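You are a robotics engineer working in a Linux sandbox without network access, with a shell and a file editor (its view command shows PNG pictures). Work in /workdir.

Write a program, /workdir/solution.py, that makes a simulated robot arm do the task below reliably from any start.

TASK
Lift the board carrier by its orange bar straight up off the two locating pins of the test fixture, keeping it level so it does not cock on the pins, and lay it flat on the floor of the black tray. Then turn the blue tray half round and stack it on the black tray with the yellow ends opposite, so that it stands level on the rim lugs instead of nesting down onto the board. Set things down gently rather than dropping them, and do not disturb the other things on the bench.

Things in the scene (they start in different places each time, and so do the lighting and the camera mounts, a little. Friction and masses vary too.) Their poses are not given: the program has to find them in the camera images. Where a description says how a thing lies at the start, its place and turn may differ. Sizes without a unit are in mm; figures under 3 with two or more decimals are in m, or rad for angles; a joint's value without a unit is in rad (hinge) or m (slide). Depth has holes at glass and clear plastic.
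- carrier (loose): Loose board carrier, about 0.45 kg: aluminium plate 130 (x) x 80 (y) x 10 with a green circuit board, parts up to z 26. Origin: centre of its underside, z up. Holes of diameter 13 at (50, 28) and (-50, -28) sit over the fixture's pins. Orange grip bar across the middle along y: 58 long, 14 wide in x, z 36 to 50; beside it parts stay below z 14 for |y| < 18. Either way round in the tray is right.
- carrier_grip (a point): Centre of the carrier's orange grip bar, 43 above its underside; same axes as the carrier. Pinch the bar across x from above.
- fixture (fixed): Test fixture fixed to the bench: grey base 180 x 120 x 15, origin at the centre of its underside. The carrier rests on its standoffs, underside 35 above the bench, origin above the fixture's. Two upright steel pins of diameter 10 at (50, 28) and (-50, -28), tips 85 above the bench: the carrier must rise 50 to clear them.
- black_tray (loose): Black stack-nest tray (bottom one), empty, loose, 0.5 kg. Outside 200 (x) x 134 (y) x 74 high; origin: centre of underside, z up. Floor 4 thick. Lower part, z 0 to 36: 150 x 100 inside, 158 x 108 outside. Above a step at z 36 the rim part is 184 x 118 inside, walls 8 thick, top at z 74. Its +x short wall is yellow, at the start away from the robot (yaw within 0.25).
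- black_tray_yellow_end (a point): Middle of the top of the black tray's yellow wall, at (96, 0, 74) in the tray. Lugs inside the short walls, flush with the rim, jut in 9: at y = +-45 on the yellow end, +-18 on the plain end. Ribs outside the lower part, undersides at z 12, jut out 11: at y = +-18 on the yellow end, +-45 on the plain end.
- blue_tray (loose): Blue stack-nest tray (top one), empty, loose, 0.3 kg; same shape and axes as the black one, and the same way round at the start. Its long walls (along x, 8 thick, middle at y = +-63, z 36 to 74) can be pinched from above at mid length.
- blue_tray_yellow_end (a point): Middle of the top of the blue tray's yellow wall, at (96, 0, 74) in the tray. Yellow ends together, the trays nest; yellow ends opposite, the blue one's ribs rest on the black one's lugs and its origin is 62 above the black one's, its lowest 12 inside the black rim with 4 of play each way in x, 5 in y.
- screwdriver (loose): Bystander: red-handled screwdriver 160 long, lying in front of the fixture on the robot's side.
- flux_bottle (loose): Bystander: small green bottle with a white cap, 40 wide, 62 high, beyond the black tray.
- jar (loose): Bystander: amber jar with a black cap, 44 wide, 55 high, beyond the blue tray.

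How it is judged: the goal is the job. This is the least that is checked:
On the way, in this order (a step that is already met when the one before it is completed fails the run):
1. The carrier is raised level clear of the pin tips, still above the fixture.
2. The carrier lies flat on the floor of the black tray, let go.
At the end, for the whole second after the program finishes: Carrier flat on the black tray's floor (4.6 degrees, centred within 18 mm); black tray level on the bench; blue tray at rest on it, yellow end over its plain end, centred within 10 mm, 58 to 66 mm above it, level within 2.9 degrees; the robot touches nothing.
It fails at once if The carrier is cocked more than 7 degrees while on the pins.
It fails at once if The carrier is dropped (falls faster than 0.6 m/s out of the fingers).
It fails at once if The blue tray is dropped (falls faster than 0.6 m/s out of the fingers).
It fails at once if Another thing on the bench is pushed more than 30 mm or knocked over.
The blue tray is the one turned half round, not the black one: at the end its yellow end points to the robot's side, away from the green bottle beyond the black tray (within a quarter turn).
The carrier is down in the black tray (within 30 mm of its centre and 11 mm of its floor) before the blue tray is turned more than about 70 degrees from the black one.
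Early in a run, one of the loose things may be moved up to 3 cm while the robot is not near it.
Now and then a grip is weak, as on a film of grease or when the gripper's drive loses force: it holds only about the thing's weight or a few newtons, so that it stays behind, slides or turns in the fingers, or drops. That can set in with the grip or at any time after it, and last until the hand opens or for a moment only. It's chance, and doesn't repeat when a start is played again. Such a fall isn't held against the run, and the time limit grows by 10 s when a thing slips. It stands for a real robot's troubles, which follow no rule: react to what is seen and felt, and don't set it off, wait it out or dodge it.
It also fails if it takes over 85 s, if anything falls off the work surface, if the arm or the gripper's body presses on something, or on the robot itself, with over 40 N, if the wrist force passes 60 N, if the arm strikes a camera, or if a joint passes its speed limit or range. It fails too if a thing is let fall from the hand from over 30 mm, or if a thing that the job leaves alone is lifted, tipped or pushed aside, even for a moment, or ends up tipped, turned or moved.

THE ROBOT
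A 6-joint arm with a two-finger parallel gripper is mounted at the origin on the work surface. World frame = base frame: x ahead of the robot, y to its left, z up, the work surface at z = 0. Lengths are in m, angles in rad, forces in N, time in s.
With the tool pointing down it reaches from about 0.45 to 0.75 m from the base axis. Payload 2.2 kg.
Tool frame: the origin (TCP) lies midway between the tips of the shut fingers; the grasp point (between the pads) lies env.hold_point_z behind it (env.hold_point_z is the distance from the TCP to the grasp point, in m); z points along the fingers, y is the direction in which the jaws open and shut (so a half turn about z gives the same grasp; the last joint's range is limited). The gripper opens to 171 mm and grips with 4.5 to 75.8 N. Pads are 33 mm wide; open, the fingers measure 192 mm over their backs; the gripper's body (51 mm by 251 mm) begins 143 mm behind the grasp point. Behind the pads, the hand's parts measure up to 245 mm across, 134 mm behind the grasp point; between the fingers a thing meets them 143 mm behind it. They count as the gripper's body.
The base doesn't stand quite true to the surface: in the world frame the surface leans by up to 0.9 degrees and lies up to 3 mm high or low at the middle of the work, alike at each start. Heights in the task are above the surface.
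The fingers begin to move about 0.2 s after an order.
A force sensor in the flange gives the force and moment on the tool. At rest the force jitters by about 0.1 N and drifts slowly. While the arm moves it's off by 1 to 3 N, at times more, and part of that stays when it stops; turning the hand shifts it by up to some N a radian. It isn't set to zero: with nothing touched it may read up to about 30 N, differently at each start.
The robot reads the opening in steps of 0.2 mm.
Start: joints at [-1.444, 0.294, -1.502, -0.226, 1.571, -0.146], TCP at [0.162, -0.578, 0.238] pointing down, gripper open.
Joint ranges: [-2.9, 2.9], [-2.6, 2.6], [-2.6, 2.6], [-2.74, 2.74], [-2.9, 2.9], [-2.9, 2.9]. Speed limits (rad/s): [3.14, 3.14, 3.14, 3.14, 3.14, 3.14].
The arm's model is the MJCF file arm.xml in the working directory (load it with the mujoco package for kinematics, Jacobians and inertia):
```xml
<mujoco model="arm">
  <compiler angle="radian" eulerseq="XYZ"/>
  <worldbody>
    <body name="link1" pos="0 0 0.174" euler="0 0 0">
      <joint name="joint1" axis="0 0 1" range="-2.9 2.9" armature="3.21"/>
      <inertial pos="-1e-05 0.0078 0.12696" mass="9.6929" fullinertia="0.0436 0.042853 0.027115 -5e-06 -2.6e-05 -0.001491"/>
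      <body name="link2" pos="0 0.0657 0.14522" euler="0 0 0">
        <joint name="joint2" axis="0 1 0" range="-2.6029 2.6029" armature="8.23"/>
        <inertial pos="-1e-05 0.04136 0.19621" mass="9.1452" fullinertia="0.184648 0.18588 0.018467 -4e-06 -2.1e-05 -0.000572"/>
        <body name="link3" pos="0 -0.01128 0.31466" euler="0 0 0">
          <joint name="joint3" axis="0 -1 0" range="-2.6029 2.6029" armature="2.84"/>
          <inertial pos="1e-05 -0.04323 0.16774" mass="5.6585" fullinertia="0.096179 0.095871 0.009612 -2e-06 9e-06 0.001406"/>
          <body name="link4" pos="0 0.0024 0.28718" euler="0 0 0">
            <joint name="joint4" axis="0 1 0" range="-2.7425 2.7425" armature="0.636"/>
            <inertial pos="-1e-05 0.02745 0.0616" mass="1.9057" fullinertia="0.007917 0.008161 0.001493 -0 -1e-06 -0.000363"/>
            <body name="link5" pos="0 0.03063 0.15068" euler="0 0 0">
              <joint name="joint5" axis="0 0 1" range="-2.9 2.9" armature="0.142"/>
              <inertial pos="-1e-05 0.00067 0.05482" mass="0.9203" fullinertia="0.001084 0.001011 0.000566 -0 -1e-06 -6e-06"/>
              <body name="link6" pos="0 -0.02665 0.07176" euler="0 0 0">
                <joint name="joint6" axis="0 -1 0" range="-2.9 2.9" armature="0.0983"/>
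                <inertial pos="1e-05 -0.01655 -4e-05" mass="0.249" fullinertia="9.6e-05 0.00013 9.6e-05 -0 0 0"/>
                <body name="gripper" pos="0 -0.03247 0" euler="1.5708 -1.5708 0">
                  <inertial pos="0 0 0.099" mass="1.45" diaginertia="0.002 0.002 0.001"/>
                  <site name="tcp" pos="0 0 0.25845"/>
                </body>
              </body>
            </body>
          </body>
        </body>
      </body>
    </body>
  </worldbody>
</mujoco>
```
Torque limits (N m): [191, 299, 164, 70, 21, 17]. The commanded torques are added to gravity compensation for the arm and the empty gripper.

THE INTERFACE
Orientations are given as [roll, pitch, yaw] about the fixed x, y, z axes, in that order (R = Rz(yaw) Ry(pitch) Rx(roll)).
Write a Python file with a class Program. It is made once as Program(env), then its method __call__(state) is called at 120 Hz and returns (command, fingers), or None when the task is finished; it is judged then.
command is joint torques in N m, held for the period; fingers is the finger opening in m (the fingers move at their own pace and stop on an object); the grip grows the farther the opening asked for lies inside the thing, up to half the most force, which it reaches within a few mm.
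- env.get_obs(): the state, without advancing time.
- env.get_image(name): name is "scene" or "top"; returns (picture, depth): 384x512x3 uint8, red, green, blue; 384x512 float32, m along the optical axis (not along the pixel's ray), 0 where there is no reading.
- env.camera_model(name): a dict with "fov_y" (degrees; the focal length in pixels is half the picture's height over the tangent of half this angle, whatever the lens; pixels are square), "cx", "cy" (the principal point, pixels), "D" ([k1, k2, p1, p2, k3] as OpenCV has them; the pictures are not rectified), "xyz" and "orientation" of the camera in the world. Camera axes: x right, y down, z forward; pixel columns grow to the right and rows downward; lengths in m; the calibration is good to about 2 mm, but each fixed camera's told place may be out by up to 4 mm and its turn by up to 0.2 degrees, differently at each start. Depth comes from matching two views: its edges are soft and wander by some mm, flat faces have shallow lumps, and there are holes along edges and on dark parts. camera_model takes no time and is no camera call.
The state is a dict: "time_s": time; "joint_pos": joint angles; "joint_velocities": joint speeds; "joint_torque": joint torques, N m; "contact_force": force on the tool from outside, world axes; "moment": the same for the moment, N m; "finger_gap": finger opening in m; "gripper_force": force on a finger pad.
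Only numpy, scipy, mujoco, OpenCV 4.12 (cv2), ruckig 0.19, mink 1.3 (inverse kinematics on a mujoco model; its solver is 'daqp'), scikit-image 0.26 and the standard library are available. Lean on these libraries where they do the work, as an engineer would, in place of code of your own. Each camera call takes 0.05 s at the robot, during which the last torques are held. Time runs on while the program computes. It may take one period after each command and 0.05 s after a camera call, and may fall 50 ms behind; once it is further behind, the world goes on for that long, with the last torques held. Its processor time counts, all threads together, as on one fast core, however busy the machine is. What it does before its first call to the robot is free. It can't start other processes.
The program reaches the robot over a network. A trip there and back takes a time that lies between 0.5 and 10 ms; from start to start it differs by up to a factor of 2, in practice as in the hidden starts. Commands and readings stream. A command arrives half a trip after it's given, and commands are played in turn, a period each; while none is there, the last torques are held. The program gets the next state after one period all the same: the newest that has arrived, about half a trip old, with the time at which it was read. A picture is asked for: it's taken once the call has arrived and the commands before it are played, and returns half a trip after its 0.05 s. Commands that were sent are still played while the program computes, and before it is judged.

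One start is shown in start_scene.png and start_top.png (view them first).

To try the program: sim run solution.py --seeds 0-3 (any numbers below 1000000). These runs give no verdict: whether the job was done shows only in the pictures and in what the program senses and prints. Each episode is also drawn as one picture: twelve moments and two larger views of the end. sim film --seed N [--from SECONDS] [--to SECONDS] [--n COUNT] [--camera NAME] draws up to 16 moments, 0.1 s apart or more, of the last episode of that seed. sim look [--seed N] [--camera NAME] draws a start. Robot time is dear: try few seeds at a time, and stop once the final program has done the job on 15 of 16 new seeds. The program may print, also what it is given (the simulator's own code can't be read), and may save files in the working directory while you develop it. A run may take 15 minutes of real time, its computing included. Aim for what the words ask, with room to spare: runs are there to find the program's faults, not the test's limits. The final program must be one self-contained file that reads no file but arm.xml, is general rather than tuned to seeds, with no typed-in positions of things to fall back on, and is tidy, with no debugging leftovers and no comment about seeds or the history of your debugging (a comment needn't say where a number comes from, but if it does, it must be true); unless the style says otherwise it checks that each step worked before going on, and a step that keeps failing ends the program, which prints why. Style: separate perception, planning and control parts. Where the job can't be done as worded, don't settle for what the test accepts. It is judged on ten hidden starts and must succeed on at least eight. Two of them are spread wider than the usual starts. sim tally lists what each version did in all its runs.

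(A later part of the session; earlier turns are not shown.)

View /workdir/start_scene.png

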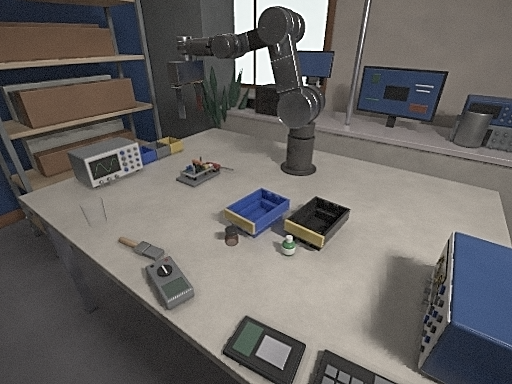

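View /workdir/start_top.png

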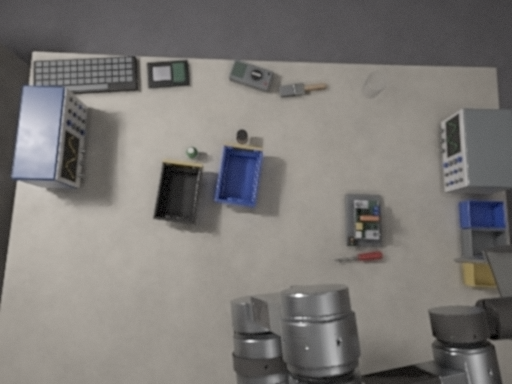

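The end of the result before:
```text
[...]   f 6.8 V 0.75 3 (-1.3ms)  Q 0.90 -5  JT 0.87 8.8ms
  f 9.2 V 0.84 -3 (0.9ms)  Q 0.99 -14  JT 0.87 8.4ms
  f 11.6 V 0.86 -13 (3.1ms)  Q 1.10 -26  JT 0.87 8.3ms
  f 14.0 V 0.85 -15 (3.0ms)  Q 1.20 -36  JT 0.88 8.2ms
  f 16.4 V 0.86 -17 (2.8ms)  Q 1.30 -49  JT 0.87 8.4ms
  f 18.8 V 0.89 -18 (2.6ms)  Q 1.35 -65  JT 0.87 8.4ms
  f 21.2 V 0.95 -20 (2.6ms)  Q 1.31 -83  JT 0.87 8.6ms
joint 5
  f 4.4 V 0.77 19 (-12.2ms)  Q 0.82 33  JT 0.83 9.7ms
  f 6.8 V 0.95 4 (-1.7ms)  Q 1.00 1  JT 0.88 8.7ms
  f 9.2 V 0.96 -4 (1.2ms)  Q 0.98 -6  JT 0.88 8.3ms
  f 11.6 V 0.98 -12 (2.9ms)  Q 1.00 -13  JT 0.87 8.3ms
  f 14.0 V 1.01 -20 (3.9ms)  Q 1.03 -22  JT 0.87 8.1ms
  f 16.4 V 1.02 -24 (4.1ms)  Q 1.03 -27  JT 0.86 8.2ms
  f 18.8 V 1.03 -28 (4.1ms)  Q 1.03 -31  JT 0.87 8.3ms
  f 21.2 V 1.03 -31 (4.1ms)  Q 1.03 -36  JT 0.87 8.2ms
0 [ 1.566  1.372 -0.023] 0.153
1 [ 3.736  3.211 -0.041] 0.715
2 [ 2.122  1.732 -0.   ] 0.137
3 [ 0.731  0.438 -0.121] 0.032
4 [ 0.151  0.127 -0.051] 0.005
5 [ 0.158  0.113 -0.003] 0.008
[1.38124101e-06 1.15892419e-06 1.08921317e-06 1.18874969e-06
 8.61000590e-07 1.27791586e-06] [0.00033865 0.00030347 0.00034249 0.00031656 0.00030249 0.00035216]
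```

```bash
cd /workdir; cat > dev/a3.py <<'EOF'
import pickle,glob,numpy as np,cv2
from v import cloud
np.set_printoptions(suppress=True,precision=2,linewidth=160)
R={'top':[],'scene':[]}; maps={'top':[],'scene':[]}
for f in sorted(glob.glob('data/[ps]*.pkl')):
    d=pickle.load(open(f,'rb')); out=[]
    for c in R:
        dp=d[c][0][1];P=cloud(d[c+'_m'],dp)[dp>0]
        Q=P[(P[:,0]>.25)&(P[:,0]<.85)&(abs(P[:,1])<.5)&(abs(P[:,2])<.02)]
        A=np.c_[Q[:,0]-.55,Q[:,1],np.ones(len(Q))];k=np.ones(len(Q),bool)
        for th in(.008,.005,.005,.005):
            x=np.linalg.lstsq(A[k],Q[k,2],rcond=None)[0];k=abs(A@x-Q[:,2])<th
        R[c].append(x*1e3);out+=list(x*1e3)+[np.std((A@x-Q[:,2])[k])*1e3]
        ij=np.c_[(Q[k,0]-.25)/.1,(Q[k,1]+.5)/.1].astype(int);r=(Q[:,2]-A@x)[k]
        S=np.zeros((6,10));N=S.copy();np.add.at(S,tuple(ij.T),r);np.add.at(N,tuple(ij.T),1);maps[c].append(S/np.maximum(N,1)*1e3)
    print(f,np.array(out))
for c in R:print(c,np.mean(R[c],0),np.std(R[c],0));print(np.mean(maps[c],0));print(maps[c][0])
L,imgs=pickle.load(open('data/ident.pkl','rb'))
a=np.hstack([imgs[k][1]['scene'][1][0][60:230,240:370,::-1] for k in(3,4)])
cv2.imwrite('pics/c.png',cv2.resize(a,None,fx=5,fy=5,interpolation=cv2.INTER_CUBIC))
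EOF
python dev/a3.py
```

View /workdir/pics/c.png

```text
data/p0.pkl [-11.38  -6.11  -1.04   2.41 -10.37  -8.75  -1.55   1.41]
data/p1.pkl [ -9.95  -8.36   0.73   2.37 -15.48  -8.34   5.21   1.52]
data/s253968.pkl [ -7.75 -10.15  -4.24   2.4  -12.18 -10.12   1.87   1.49]
data/s257509.pkl [-10.75 -10.17   0.23   2.41 -12.71  -9.3    3.29   1.5 ]
data/s262140.pkl [-11.2   -7.92   0.64   2.42 -10.17  -7.66  -3.19   1.49]
data/s263928.pkl [-11.63 -10.78   2.09   2.4  -12.26 -11.06   0.89   1.48]
data/s264918.pkl [-9.93 -9.48  4.1   2.4  -9.45 -7.72 -1.04  1.47]
data/s265656.pkl [ -9.45  -8.89   1.02   2.39 -12.88 -11.59   2.58   1.54]
data/s266526.pkl [ -7.26 -10.53   4.59   2.41 -10.9   -7.1   -3.73   1.47]
data/s276360.pkl [ -8.11  -6.9    2.24   2.39  -8.06 -12.7    1.29   1.58]
data/s279801.pkl [ -9.76 -12.39   1.75   2.41  -9.89 -12.38   1.12   1.46]
data/s287198.pkl [ -9.11 -10.76   3.55   2.4   -9.98  -7.8   -1.67   1.47]
data/s287725.pkl [-10.06  -9.5   -1.61   2.4   -8.9  -13.07   0.29   1.45]
data/s290146.pkl [ -6.71 -10.45   2.88   2.41  -7.93 -11.61   1.58   1.49]
data/s292531.pkl [-9.81 -7.23 -5.85  2.42 -7.9  -9.58  0.82  1.51]
data/s293716.pkl [ -8.7  -12.64   6.22   2.37  -9.15 -10.85   3.01   1.5 ]
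top [-9.47 -9.52  1.08] [1.41 1.8  3.05]
[[-0.05 -0.02  0.   -0.14 -0.29 -0.27 -0.11 -0.21 -0.08 -0.11]
 [-0.03 -0.06  0.32  0.03 -0.06  0.2   0.03  0.63  0.64 -0.12]
 [ 0.12  0.46  0.59  0.08  0.07  1.05  0.4   0.89  0.88 -0.13]
 [-0.11  0.31  0.12  0.04  0.24  0.88 -0.01 -0.   -0.09 -0.29]
 [-0.22  0.01 -0.21 -0.08 -0.04  0.16 -0.09 -0.18 -0.23 -0.15]
 [ 0.01 -0.14 -0.01 -0.09 -0.08  0.07 -0.02 -0.07 -0.05 -0.08]]
[[-0.41  0.27  0.2  -0.37  0.04 -0.91  0.11  0.49  0.36 -0.15]
 [-0.03 -0.53  2.14  0.49 -0.07 -0.27 -0.18 -0.86  1.7   0.16]
 [ 0.41 -0.47  2.02  0.08 -0.43 -0.17  0.59  0.05  0.36  0.11]
 [-0.02  0.06  0.32 -0.24 -0.03  1.84 -0.49 -0.22 -0.3  -0.51]
 [-0.55 -0.3   0.19  0.11  0.12  1.42 -0.37 -0.53  0.05  0.14]
 [-0.54  0.24  0.26 -0.15  0.3   0.41 -0.19 -1.01  0.56  0.41]]
scene [-10.51  -9.98   0.67] [2.05 1.91 2.33]
[[ 0.3   0.05  0.16 -0.07  0.3   0.36  0.17  0.51  0.16 -0.62]
 [ 0.17  0.4   0.86  0.23  0.88  1.4   0.51  1.88  1.13 -0.65]
 [ 0.5   0.05  0.93  0.66  0.89  2.02  0.3   0.73  0.49 -0.6 ]
 [ 0.13  0.06  0.35  0.55  0.83  0.64  0.15  0.08 -0.25 -0.06]
 [-0.11  0.1   0.01 -0.    0.18  0.15  0.04 -0.11 -0.41  0.23]
 [-0.62 -0.37 -0.5  -0.07 -0.04  0.08 -0.16 -0.31  0.5   0.35]]
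[[ 0.89  0.    1.11  0.17  1.13 -0.25  0.2   0.68  1.14 -0.25]
 [-0.63  0.    3.48  0.5   0.62 -0.5   0.11 -0.64  1.59 -0.87]
 [-0.22 -0.01 -0.12  0.81  4.43  0.12 -0.34  0.14  0.27 -0.73]
 [-0.22 -0.54  0.38  0.4   3.37  1.1   0.08  0.01 -0.21 -0.13]
 [ 0.29  0.36  0.11 -0.17  0.4   0.15 -0.08 -0.06 -0.49  0.34]
 [-0.48 -0.48 -0.37 -0.15 -0.32 -0.2  -0.19 -0.33  0.48  0.62]]
```

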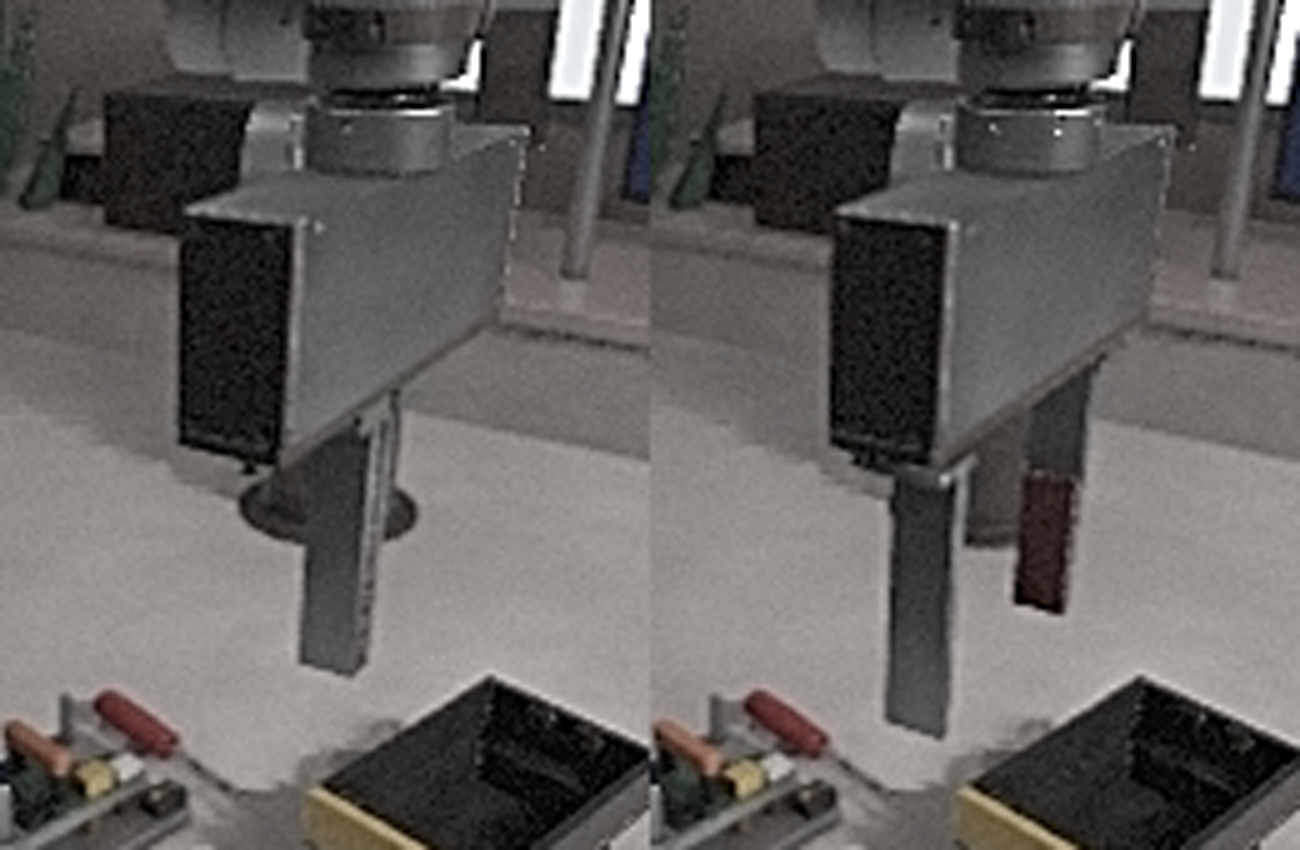

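```bash
cd /workdir; cat > dev/a4.py <<'EOF'
import pickle,glob,numpy as np,cv2
from v import cloud
from scipy.spatial.transform import Rotation as Ro
np.set_printoptions(suppress=True,precision=2,linewidth=160)
def level(P,ok):
    Q=P[ok];Q=Q[(Q[:,0]>.25)&(Q[:,0]<.85)&(abs(Q[:,1])<.5)&(abs(Q[:,2])<.02)]
    A=np.c_[Q[:,0]-.55,Q[:,1],np.ones(len(Q))];k=np.ones(len(Q),bool)
    for th in(.008,.005,.004,.004):
        x=np.linalg.lstsq(A[k],Q[k,2],rcond=None)[0];k=abs(A@x-Q[:,2])<th
    R=Ro.from_rotvec([x[1],-x[0],0]).as_matrix()
    return (P-[.55,0,x[2]])@R+[.55,0,0]
rows=[];acc={}
for f in sorted(glob.glob('data/[ps]*.pkl')):
    d=pickle.load(open(f,'rb'))
    im,dp=d['top'][0];P=level(cloud(d['top_m'],dp),dp>0);I=im.astype(float)
    ws=(dp>0)&(P[...,0]>.3)&(P[...,0]<.85)&(abs(P[...,1])<.55)
    blue=ws&(I[...,2]>1.35*I[...,0])&(P[...,2]>.05)&(P[...,2]<.09)
    n,l,s,c=cv2.connectedComponentsWithStats(blue.astype(np.uint8));Q=P[l==1+s[1:,4].argmax()]
    (cx,cy),(w,h),a=cv2.minAreaRect((Q[:,:2]*1e3).astype(np.float32))
    org=ws&(I[...,0]>1.3*I[...,1])&(I[...,1]>1.1*I[...,2])&(P[...,2]>.07)&(P[...,2]<.1)
    n,l,s,c=cv2.connectedComponentsWithStats(org.astype(np.uint8));k=l==1+s[1:,4].argmax();B=P[k]
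    ev=np.linalg.eigh(np.cov(B[:,:2].T))[1][:,0];ev*=np.sign(ev[0]);yaw=np.arctan2(ev[1],ev[0])
    print(f,np.array([cx,cy,w,h,a]),B.mean(0)*1e3,round(yaw,2),k.sum(),np.median(I[k],0),np.median(I[blue],0),np.median(I[ws],0))
    for c in('top','scene'):
        im,dp=d[c][0];PP=level(cloud(d[c+'_m'],dp),dp>0)[dp>0]
        Lc=(PP-np.r_[B.mean(0)[:2],0])@Ro.from_euler('z',yaw).as_matrix();k=(abs(Lc[:,0])<.11)&(abs(Lc[:,1])<.08)
        acc.setdefault(c,[]).append(np.c_[Lc[k],im[dp>0][k]])
out=[]
for c in acc:
    A=np.vstack(acc[c]);ij=((A[:,:2]+[.11,.08])/.002).astype(int)
    S=np.zeros((110,80,4));N=np.zeros((110,80));np.add.at(S,tuple(ij.T),A[:,2:]);np.add.at(N,tuple(ij.T),1);S/=np.maximum(N,1)[...,None]
    out+=[S[::-1,::-1,:0:-1].astype(np.uint8),cv2.applyColorMap(np.clip(S[::-1,::-1,0]/.09*255,0,255).astype(np.uint8),cv2.COLORMAP_TURBO)]
    if c=='top':
        Z=cv2.resize(S[19:91,16:64,0]*N[19:91,16:64],None,fx=1/3,fy=1/3,interpolation=cv2.INTER_AREA)/cv2.resize(N[19:91,16:64],None,fx=1/3,fy=1/3,interpolation=cv2.INTER_AREA)
        print((Z[::-1,::-1]*1e3-35).round().astype(int))
cv2.imwrite('pics/a.png',cv2.resize(np.hstack(out),None,fx=5,fy=5,interpolation=cv2.INTER_NEAREST))
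EOF
python dev/a4.py
```

View /workdir/pics/a.png

```text
data/p0.pkl [603.1   28.02 130.62 190.57  82.58] [416.43 366.74  81.06] 0.25 43 [149. 112.  94.] [ 75.   86.  119.5] [165. 163. 160.]
data/p1.pkl [520.83  65.77 135.3  188.42  73.49] [ 417.24 -305.3    79.66] -0.26 51 [153. 115.  95.] [ 73.  84. 122.] [158. 155. 149.]
data/s253968.pkl [553.36  46.06 190.52 135.25   2.62] [ 570.44 -399.5    80.61] -0.17 51 [134.  99.  82.] [ 72.  81. 117.] [156. 153. 150.]
data/s257509.pkl [ 492.76 -313.76  137.24  188.55   78.74] [660.65   8.6   80.94] -0.27 47 [144. 103.  86.] [ 63.  74. 110.] [155. 148. 146.]
data/s262140.pkl [469.6  310.35 157.52 129.59  26.11] [552.17 -19.96  82.22] -0.28 34 [148.  111.5  98. ] [ 87.  95. 130.] [159. 156. 154.]
data/s263928.pkl [424.49 225.12 137.13 185.07  72.89] [ 525.12 -105.74   80.82] -0.29 47 [150. 110.  93.] [ 74.  86. 123.] [161. 158. 152.]
data/s264918.pkl [489.26  49.97 129.88 186.21  67.89] [ 530.48 -248.12   80.55] 0.17 50 [154. 114.  95.] [ 71.  80. 109.] [157. 153. 145.]
data/s265656.pkl [436.9  381.21 185.38 138.44   4.72] [ 545.25 -292.79   80.79] -0.23 58 [114.   82.5  71. ] [58. 66. 95.] [138. 137. 134.]
data/s266526.pkl [ 469.55 -343.03  136.92  193.06   61.49] [597.09  73.38  79.06] -0.33 45 [134. 100.  81.] [52. 59. 91.] [139. 136. 136.]
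data/s276360.pkl [484.63  81.99 185.77 133.24  17.99] [ 492.32 -160.38   80.96] -0.18 44 [152.5 113.5  92.5] [ 74.  85. 120.] [153. 152. 148.]
data/s279801.pkl [490.25  84.13 187.2  127.7    2.04] [385.96 332.82  81.17] -0.03 23 [174. 133. 112.] [ 72.  82. 114.] [153. 150. 144.]
data/s287198.pkl [613.05  69.09 132.33 190.79  73.25] [418.31 231.11  80.67] 0.19 54 [133.5  99.   83. ] [ 62.  71. 100.] [136. 133. 132.]
data/s287725.pkl [448.07 253.4  132.98 184.69  81.44] [518.96  72.99  82.41] 0.18 38 [135.5 101.   83. ] [57. 65. 90.] [141. 139. 133.]
data/s290146.pkl [538.18 -94.14 130.17 184.39  84.83] [ 532.01 -318.41   83.24] -0.27 23 [126.  96.  82.] [ 68.  76. 105.] [144. 142. 141.]
data/s292531.pkl [581.   -22.9  132.76 189.32  76.68] [ 622.74 -194.27   81.53] -0.13 57 [126.  91.  76.] [ 66.  74. 101.] [134. 130. 126.]
data/s293716.pkl [505.54 280.56 181.57 129.81   8.05] [ 604.69 -195.46   80.89] -0.04 27 [134. 103.  87.] [67.  73.  98.5] [140. 137. 136.]
[[-18 -12  -8  -5  -4  -5  -6  -6  -7  -6  -3  -3  -4  -4 -10 -17]
 [-17  -8   4   7   8   7   5   6   4   7   8   7   7   4  -4 -14]
 [-17  -7  10  21  17  12  10  11  11  11  11  11  12   9  -2 -13]
 [-17  -5  14  28  19  12  10  10  11  12  12  11  13  10   0 -15]
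 [-16  -4  15  21  14  10  10  10  11  12  12  13  17  14   2 -12]
 [-16  -1  10  14  13  11  10  10  11  12  12  15  22  19   3 -14]
 [-16  -2  14  18  15  12  12  12  12  12  11  15  22  20   4 -14]
 [-16  -2  14  18  16  12  12  13  13  13  13  14  21  20   5 -14]
 [-18  -2  13  18  17  14  14  14  15  14  14  17  23  23   5 -14]
 [-16  -3  13  19  21  20  20  23  22  21  21  24  25  21   5 -12]
 [-16  -4  12  22  32  33  34  35  38  36  34  37  32  21   4 -13]
 [-19  -5  13  29  42  46  46  46  47  46  46  47  39  20   3 -13]
 [-17  -7  12  28  37  36  35  34  35  35  34  34  30  16   4 -13]
 [-20  -5  10  18  20  17  15  16  13  13  16  15  13  12   2 -12]
 [-19  -5  14  20  19  13  11  12  12  12  12  11  11  11   4 -14]
 [-18  -6  15  25  21  15  11  12  13  12  12  12  12  12   4 -13]
 [-18  -8  13  24  23  14  11  12  12  13  12  12  12  12   4 -12]
 [-19  -4  13  21  19  14  12  12  12  11  11  11  12  11   4 -12]
 [-18  -5   8  16  15  12  11  11  10  10  11  11  15  16   3 -12]
 [-19  -5   9  15  15  12  11  10  10  10  10  15  24  27   6  -9]
 [-18  -1  12  14  17  12  12  10  10   9  10  14  25  21  10  -9]
 [-15  -2  10  13  15  12  11  10   8   8   8   9  11  10   1 -12]
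 [-11  -6  -1  -1  -1  -2  -4  -5  -6  -6  -6  -5  -4  -5  -9 -16]
 [-10  -8 -13 -15 -19 -20 -20 -19 -20 -20 -20 -19 -19 -19 -19 -19]]
```

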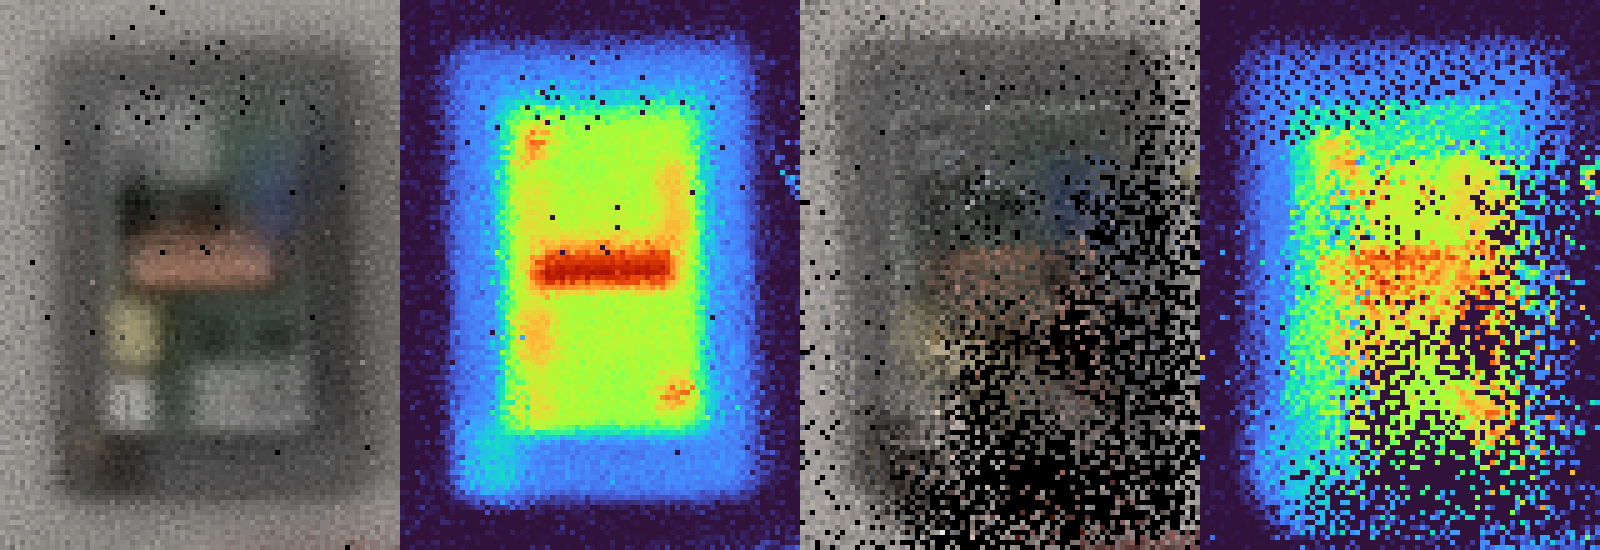

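```bash
cd /workdir; cat > dev/a5.py <<'EOF'
import pickle,glob,numpy as np,cv2,time
from v import cloud
from scipy.spatial.transform import Rotation as Ro
from scipy.ndimage import map_coordinates
np.set_printoptions(suppress=True,precision=1,linewidth=200)
class V:
  def __init__(s,m,im,dp):
    P=cloud(m,dp);ok=dp>0
    Q=P[ok];Q=Q[(Q[:,0]>.25)&(Q[:,0]<.85)&(abs(Q[:,1])<.5)&(abs(Q[:,2])<.02)]
    A=np.c_[Q[:,0]-.55,Q[:,1],np.ones(len(Q))];k=np.ones(len(Q),bool)
    for th in(.008,.005,.004,.004):
        x=np.linalg.lstsq(A[k],Q[k,2],rcond=None)[0];k=abs(A@x-Q[:,2])<th
    R=Ro.from_rotvec([x[1],-x[0],0]).as_matrix()
    s.P=(P-[.55,0,x[2]])@R+[.55,0,0]; s.eye=(m['xyz']-[.55,0,x[2]])@R+[.55,0,0]
    s.R=R.T@Ro.from_euler('xyz',m['orientation']).as_matrix(); s.ok=ok;s.im=im;s.m=m
    s.f=192/np.tan(np.radians(m['fov_y'])/2);s.dp=dp
    big=np.where(ok,dp,9).astype(np.float32);k=np.ones((3,3),np.uint8)
    s.jump=cv2.dilate(dp,k)-cv2.erode(big,k)
  def proj(s,X):
    c=(X-s.eye)@s.R;n=c[:,:2]/c[:,2:];n=n*(1+s.m['D'][0]*(n**2).sum(1,keepdims=True));return n*s.f+[s.m['cx'],s.m['cy']]
def walls(hx,hy,z0,z1,sg):
    return [([s*hx,-hy,z0],[s*hx,hy,z1],[s*sg,0,0]) for s in(1,-1)]+[([-hx,s*hy,z0],[hx,s*hy,z1],[0,s*sg,0]) for s in(1,-1)]
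def ring(ox,oy,ix,iy,z):
    return [([ix,-oy,z],[ox,oy,z],[0,0,1]),([-ox,-oy,z],[-ix,oy,z],[0,0,1]),([-ox,iy,z],[ox,oy,z],[0,0,1]),([-ox,-oy,z],[ox,-iy,z],[0,0,1])]
F=walls(100,67,36,74,1)+walls(92,59,40,74,-1)+walls(79,54,0,36,1)+walls(75,50,4,40,-1)+ring(100,67,92,59,74)+ring(92,59,75,50,40)+[([-75,-50,4],[75,50,4],[0,0,1])]
LO,HI,NN=[np.array(x,float) for x in zip(*F)];LO/=1e3;HI/=1e3
def icp(v,x,jump):
    x=np.array(x,float)
    k=v.ok&(v.P[...,2]>.012)&(v.P[...,2]<.085)&(np.linalg.norm(v.P[...,:2]-x[:2],axis=-1)<.14)&(v.jump<jump)
    P=v.P[k]
    for th in [.02,.02,.015,.01,.01]+[.006]*10:
        R=Ro.from_euler('z',x[2]).as_matrix();t=np.r_[x[:2],0];L=(P-t)@R;e=(v.eye-t)@R
        vis=((e-LO)*NN).sum(1)>0
        D=L[:,None]-np.clip(L[:,None],LO[vis],HI[vis]);d2=(D*D).sum(2);i=d2.argmin(1);D=D[np.arange(len(L)),i];r=np.linalg.norm(D,axis=1)+1e-9;n=D/r[:,None]
        w=np.clip(1-(r/th)**2,0,1)
        J=np.c_[n[:,0],n[:,1],L[:,0]*n[:,1]-L[:,1]*n[:,0]]
        dx=np.linalg.lstsq(J*w[:,None],r*w,rcond=None)[0];x[:2]+=R[:2,:2]@dx[:2];x[2]+=dx[2]
    return x,L
def edges(v,x):
    x=np.array(x,float);I=cv2.GaussianBlur(v.im.astype(np.float32),(0,0),.6)
    for it in range(5):
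        R=Ro.from_euler('z',x[2]).as_matrix();t=np.r_[x[:2],0];e=(v.eye-t)@R
        S=[];T=[]
        for ax,h,o in((0,.1,.067),(1,.067,.1)):
            for s in(1,-1):
                if s*e[ax]>h: continue
                for u in np.linspace(-o+.008,o-.008,25):
                    p=np.zeros(3);p[ax]=s*h;p[1-ax]=u;p[2]=.074;S.append(p);T.append(np.eye(3)[1-ax])
        for ax,h,o in((0,.1,.067),(1,.067,.1)):
            for s in(1,-1):
                if s*e[ax]<=h or (s*e[ax]-h)/e[2]*.036>[.010,.013][ax]: continue
                for u in np.linspace(-o+.008,o-.008,25):
                    p=np.zeros(3);p[ax]=s*h;p[1-ax]=u;p[2]=.036;S.append(p);T.append(np.eye(3)[1-ax])
        S=np.array(S);T=np.array(T);pr=lambda S,x:v.proj(S@Ro.from_euler('z',x[2]).as_matrix().T+np.r_[x[:2],0])
        u=pr(S,x);tg=pr(S+T*1e-3,x)-u;n=tg[:,::-1]*[1,-1];n/=np.linalg.norm(n,axis=1,keepdims=True)
        n*=np.sign(((u-pr(np.array([[0,0,.05]]),x))*n).sum(1))[:,None]
        o=np.arange(-2.5,2.6,.1);U=u[:,None]+n[:,None]*o[:,None]
        pf=np.stack([map_coordinates(I[...,c],[U[...,1],U[...,0]],order=3) for c in range(3)],-1)
        g=np.gradient(pf[...,2] if 0 else pf.mean(2),axis=1);r=o[g.argmax(1)]
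        J=np.stack([((pr(S,x+np.eye(3)[k]*1e-4)-u)*n).sum(1)/1e-4 for k in range(3)],1)
        w=np.clip(1-(r/(2.4 if it<2 else 1.2))**2,0,1);x+=np.linalg.lstsq(J*w[:,None],r*w,rcond=None)[0]
    return x
if __name__=='__main__':
  out=[];acc={'top':[],'scene':[]}
  for f in sorted(glob.glob('data/[ps]*.pkl')):
    d=pickle.load(open(f,'rb'));vs={c:[V(d[c+'_m'],*d[c][i]) for i in(0,1)] for c in('top','scene')}
    v=vs['top'][0];P=v.P;I=v.im.astype(float)
    ws=v.ok&(P[...,0]>.3)&(P[...,0]<.85)&(abs(P[...,1])<.55)&(P[...,2]>.03)&(P[...,2]<.09)
    isb=I[...,2]>1.25*I[...,0]
    for nm,mk in(('blue',ws&isb),('black',ws&~isb&(I.max(2)<100)&(P[...,2]>.055))):
        n,l,s,c=cv2.connectedComponentsWithStats(cv2.dilate(mk.astype(np.uint8),np.ones((3,3))));Q=P[mk&(l==1+s[1:,4].argmax())]
        (cx,cy),(w,h),a=cv2.minAreaRect((Q[:,:2]*1e3).astype(np.float32));a=np.radians(a+(90 if h>w else 0));a=(a+np.pi/2)%np.pi-np.pi/2
        x0=[cx/1e3,cy/1e3,a];row=[];u=np.array([1e3,1e3,57.3]);es=[]
        for c in vs:
            x,L=icp(vs[c][0],x0,1);e=edges(vs[c][0],x);es.append(e);acc[c].append(L)
            row+=[(x-e)*u,(icp(vs[c][1],x0,1)[0]-x)*u,(icp(vs[c][0],x,.03)[0]-e)*u]
        row.append((es[1]-es[0])*u);out.append(np.concatenate(row));print(f[5:12],nm[:4],es[0]*u,*row)
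  print(np.mean(out,0).reshape(-1,3).T,'\n',np.std(out,0).reshape(-1,3).T)
  im=np.zeros((4*400,1200,3),np.uint8)
  for k,c in enumerate(acc):
    L=np.vstack(acc[c])
    for j in(0,1):
        Q=L[abs(L[:,1-j])<[.008,.05][j]]
        for p in Q: cv2.circle(im,(int(600+p[j]*5000),int(400*(2*k+j)+395-p[2]*5000)),1,(255,255,255))
        for a,b in zip(LO,HI):
            if a[1-j]<0<b[1-j]: cv2.line(im,*[(int(600+p[j]*5000),int(400*(2*k+j)+395-p[2]*5000)) for p in(a,b)],(0,0,255),2)
  cv2.imwrite('pics/a.png',im)
EOF
python dev/a5.py
```

View /workdir/pics/a.png

```text
p0.pkl blue [609.1  26.9  -7.6] [0.5 1.8 0.4] [ 0.6 -0.4 -1.1] [ 0.3  2.  -0.1] [-2.5 -1.  -0.1] [ 0.   0.1 -0. ] [-2.5 -1.  -0.1] [ 5.8 -2.3  0. ]
p0.pkl blac [ 419.3 -224.3    6.7] [ 0.6 -2.7  0. ] [ 0.1  0.2 -0.4] [ 0.7 -2.1  0.6] [-5.5 -4.   0.1] [-0.6 -0.4 -0.1] [-5.6 -4.  -0. ] [ 7.2 -2.4 -0.5]
p1.pkl blue [530.5  58.1 -16.2] [-4.   6.3 -0.5] [ 0.2 -0.3  0.1] [-4.9  5.8 -1.8] [-4.1  0.6  0.4] [ 0.2  0.  -0. ] [-4.1  0.6  0.3] [-9.3  2.7 -0.5]
p1.pkl blac [450.2 291.3   5.3] [-2.6  0.1 -1.1] [-0.3 -0.7  0.1] [-2.1 -0.2 -0.9] [-2.6 -1.6  1.1] [-0.1 -0.  -0.2] [-2.6 -1.3  1. ] [-7.9 -1.7 -1.4]
s253968 blue [559.2  44.1   3.1] [-1.1  2.4 -0.6] [ 0.6 -0.   0.4] [-2.   1.9 -0.1] [-2.8 -0.3 -0.2] [-0.  -0.3  0.3] [-2.8 -0.3 -0.3] [-1.4  5.1 -0.3]
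s253968 blac [454.7 223.7   9.6] [-4.4  1.7 -0.3] [ 0.1 -0.  -0.2] [-4.6  1.9 -0. ] [-1.9 -1.1  0.1] [-0.1  0.4 -0.2] [-2.1 -0.4  0.3] [-4.4  3.3 -0.7]
s257509 blue [ 505.5 -313.4  -10.8] [-7.   1.1 -0. ] [-0.7 -0.1  0.2] [-6.9  1.4 -0.1] [-3.5 -1.5 -0.3] [-0.8  0.3 -0.2] [-3.6 -1.5 -0.3] [-0.3  4.6  0.5]
s257509 blac [481.6 352.1  -8.5] [-1.1  3.1  0.3] [-0.1 -0.5 -0.4] [-2.   3.1  0. ] [-1.4 -1.5  0.3] [-0.2  0.2 -0.1] [-1.4 -1.6  0.3] [-0.7  5.5  0.3]
s262140 blue [488.5 317.7  26. ] [-0.4  4.6  0.6] [ 0.1  0.1 -0. ] [-0.7  4.3  1.4] [-0.2  0.5 -0.4] [-0.2  0.3  0.1] [-0.2  0.5 -0.2] [-1.5 -0.9  0.6]
s262140 blac [ 492.4 -181.7   10.1] [-1.3 -2.2 -0.2] [0.3 0.1 0.1] [-2.2 -2.4 -0. ] [-3.8 -2.1  0.7] [-0.2  0.6  0.1] [-3.8 -2.2  0.7] [-2.9 -1.7 -0.6]
s263928 blue [428.9 218.5 -17.9] [2.9 5.5 0.2] [-0.6  0.4  0.5] [3.  5.5 0.2] [-3.3  0.3  0.3] [-0.  -0.1  0. ] [-3.1  0.3  0.3] [6.  3.8 0.1]
s263928 blac [ 460.2 -262.5   -5.7] [-4.5 -0.5 -0.5] [-1.   0.3  0. ] [-4.3 -0.5 -0.6] [-4.4 -2.   0.4] [ 0.7 -0.1  0.1] [-4.4 -2.   0.3] [ 1.6  1.2 -0.7]
s264918 blue [496.2  44.1 -21.1] [1.  7.  0.1] [-0.4 -0.1 -0.6] [0.4 7.1 0.3] [-3.6  0.2  0.3] [ 0.1 -0.2 -0. ] [-3.6  0.3  0.3] [-6.8  5.9 -0.7]
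s264918 blac [431.4 286.9   6.8] [-2.5 -0.7  0.9] [-0.8 -0.1 -0.1] [-3.9 -0.7  0.8] [-1.4 -2.5  0.3] [-0.3  0.1  0.1] [-1.4 -3.   0.2] [-10.   -1.3   0.2]
s265656 blue [443.2 379.4   3.4] [1.2 2.1 0.6] [-0.4  0.6  0.3] [-0.2  2.1  0.5] [-1.3 -1.3 -0.2] [-0.1 -0.   0.2] [-1.2 -1.6 -0.1] [1.4 1.3 0.5]
s265656 blac [492.   66.9  -3.8] [-3.3  2.2 -0.1] [0.2 0.  1.1] [-4.1  2.5 -0.5] [-3.8 -0.6  0.3] [-0.2  0.2 -0.1] [-3.7 -0.6  0.3] [0.4 1.8 0.1]
s266526 blue [ 475.7 -344.1  -28.3] [-1.   0.3 -0.4] [ 0.  -0.3 -0.4] [-1.1  0.4 -0.7] [-6.8 -2.5 -0.1] [-0.2  0.5  0. ] [-6.1 -2.8 -0.2] [-3.9  4.5 -0.3]
s266526 blac [456.3 324.1 -13.2] [ 0.6  2.8 -1.2] [0.7 0.1 1. ] [ 0.3  2.7 -1.3] [-2.4 -0.8  0.2] [ 0.2 -0.2 -0.1] [-2.3 -0.8  0.2] [-6.6  4.8 -0.5]
s276360 blue [489.   82.6  17.1] [3.5 3.2 0.3] [-0.3  0.2  0.1] [ 3.4  2.9 -0.1] [-3.6 -1.5 -0.2] [ 0.2 -0.1  0.2] [-3.6 -1.4  0. ] [ 7.6  5.9 -0. ]
s276360 blac [480.6 331.4   1.7] [-2.3  3.4 -0.5] [ 0.6 -0.1  0.1] [-3.6  3.1 -0.9] [-2.4 -2.3  0.4] [0.2 0.3 0.1] [-2.4 -2.4  0.4] [ 2.1  3.5 -0. ]
s279801 blue [499.9  82.3   0.9] [-2.9  3.8 -0.4] [-0.2  0.7  0.3] [-3.3  2.9  0.2] [-4.8 -0.1  0.9] [-0.2  0.1 -0.3] [-4.7 -0.   0.8] [-1.1  6.6  0.1]
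s279801 blac [ 525.  -283.6  -14. ] [-6.9  0.9 -0.5] [-0.4 -0.4 -0.2] [-7.5  0.9 -0.4] [-4.7 -2.5 -0.4] [-0.2  0.2  0.1] [-4.7 -2.5 -0.5] [-2.8  7.2  0.2]
s287198 blue [624.  63. -15.] [-3.3  7.7 -1. ] [-0.8 -1.1 -0. ] [-3.5  8.  -0.6] [-1.4  0.9 -0. ] [-0.4  0.2  0.2] [-1.4  0.9 -0.1] [-3.3  3.4 -1.1]
s287198 blac [ 531.8 -171.7   24.5] [ 1.  -1.3  0.2] [ 0.3  0.4 -0.4] [ 1.2 -1.3  0.6] [-2.4 -1.   0.2] [ 0.2 -0.3 -0.2] [-2.3 -1.   0.2] [ 0.7 -2.6 -0.5]
s287725 blue [454.8 251.   -8.7] [-0.1  2.9  1.1] [-0.9  0.2 -0.1] [0.1 1.8 1.1] [-1.7 -0.5 -0.4] [0.3 0.2 0.3] [-1.7 -0.4 -0.4] [ 1.5  4.1 -0. ]
s287725 blac [ 474.9 -395.1   -8.5] [-4.3 -1.6  1.2] [-0.3  0.7 -0.6] [-5.8 -1.8  1.5] [-3.7 -2.8 -0.2] [-0.6 -0.   0.3] [-3.7 -2.8 -0.2] [ 0.1  6.7 -0.1]
s290146 blue [546.9 -95.2  -5.7] [-0.2  1.3 -0. ] [-0.9 -0.  -0.2] [-0.8  0.7 -0.4] [-4.1 -4.6 -2.5] [-0.2 -0.   0.3] [-4.  -4.5 -2.6] [-3.5  8.7  2.5]
s290146 blac [508.6 233.8 -21.9] [ 1.8  2.2 -0.4] [ 0.3 -0.5 -0.5] [ 1.7  2.3 -0.2] [-2.8 -0.4  0.5] [-0.   0.1 -0. ] [-2.7 -0.5  0.5] [-2.6  2.6 -0.4]
s292531 blue [591.  -26.  -13.8] [-4.3  3.5  0. ] [0.3 0.1 0.3] [-3.5  3.8  0.4] [-3.   0.3  0.1] [ 0.3  0.  -0. ] [-3.   0.3  0.1] [-3.   7.6  0.1]
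s292531 blac [485.3 275.1  12.8] [-4.5  1.7 -0.3] [ 0.5 -0.1 -0.3] [-4.7  1.5 -0.8] [-2.5  1.4 -0.7] [-0.1 -0.5  0.1] [-2.5  1.4 -0.5] [-3.3  2.3 -0.3]
s293716 blue [519.1 281.8   8.8] [-6.4  1.8 -0.6] [-0.4  0.6 -0.2] [-7.8  1.4 -0.8] [-2.  -0.2  0. ] [-0.  -0.2  0.1] [-2.  -0.   0.1] [ 0.8  5.  -0.7]
s293716 blac [466.2  70.6  -2.4] [-2.5  2.9  0.1] [ 0.7 -0.1 -0.2] [-2.5  3.4  0.2] [-4.3  0.8  0. ] [ 0.1 -0.2  0.2] [-4.3  0.8  0. ] [ 4.7  3.8 -0.4]
[[-1.8 -0.1 -2.2 -3.1 -0.1 -3.1 -1.1]
 [ 2.1 -0.   2.  -1.1  0.  -1.   3.1]
 [-0.1 -0.  -0.1  0.   0.   0.  -0.1]] 
 [[2.7 0.5 2.9 1.4 0.3 1.3 4.4]
 [2.5 0.4 2.4 1.4 0.3 1.4 3.1]
 [0.6 0.4 0.7 0.6 0.2 0.6 0.7]]
```

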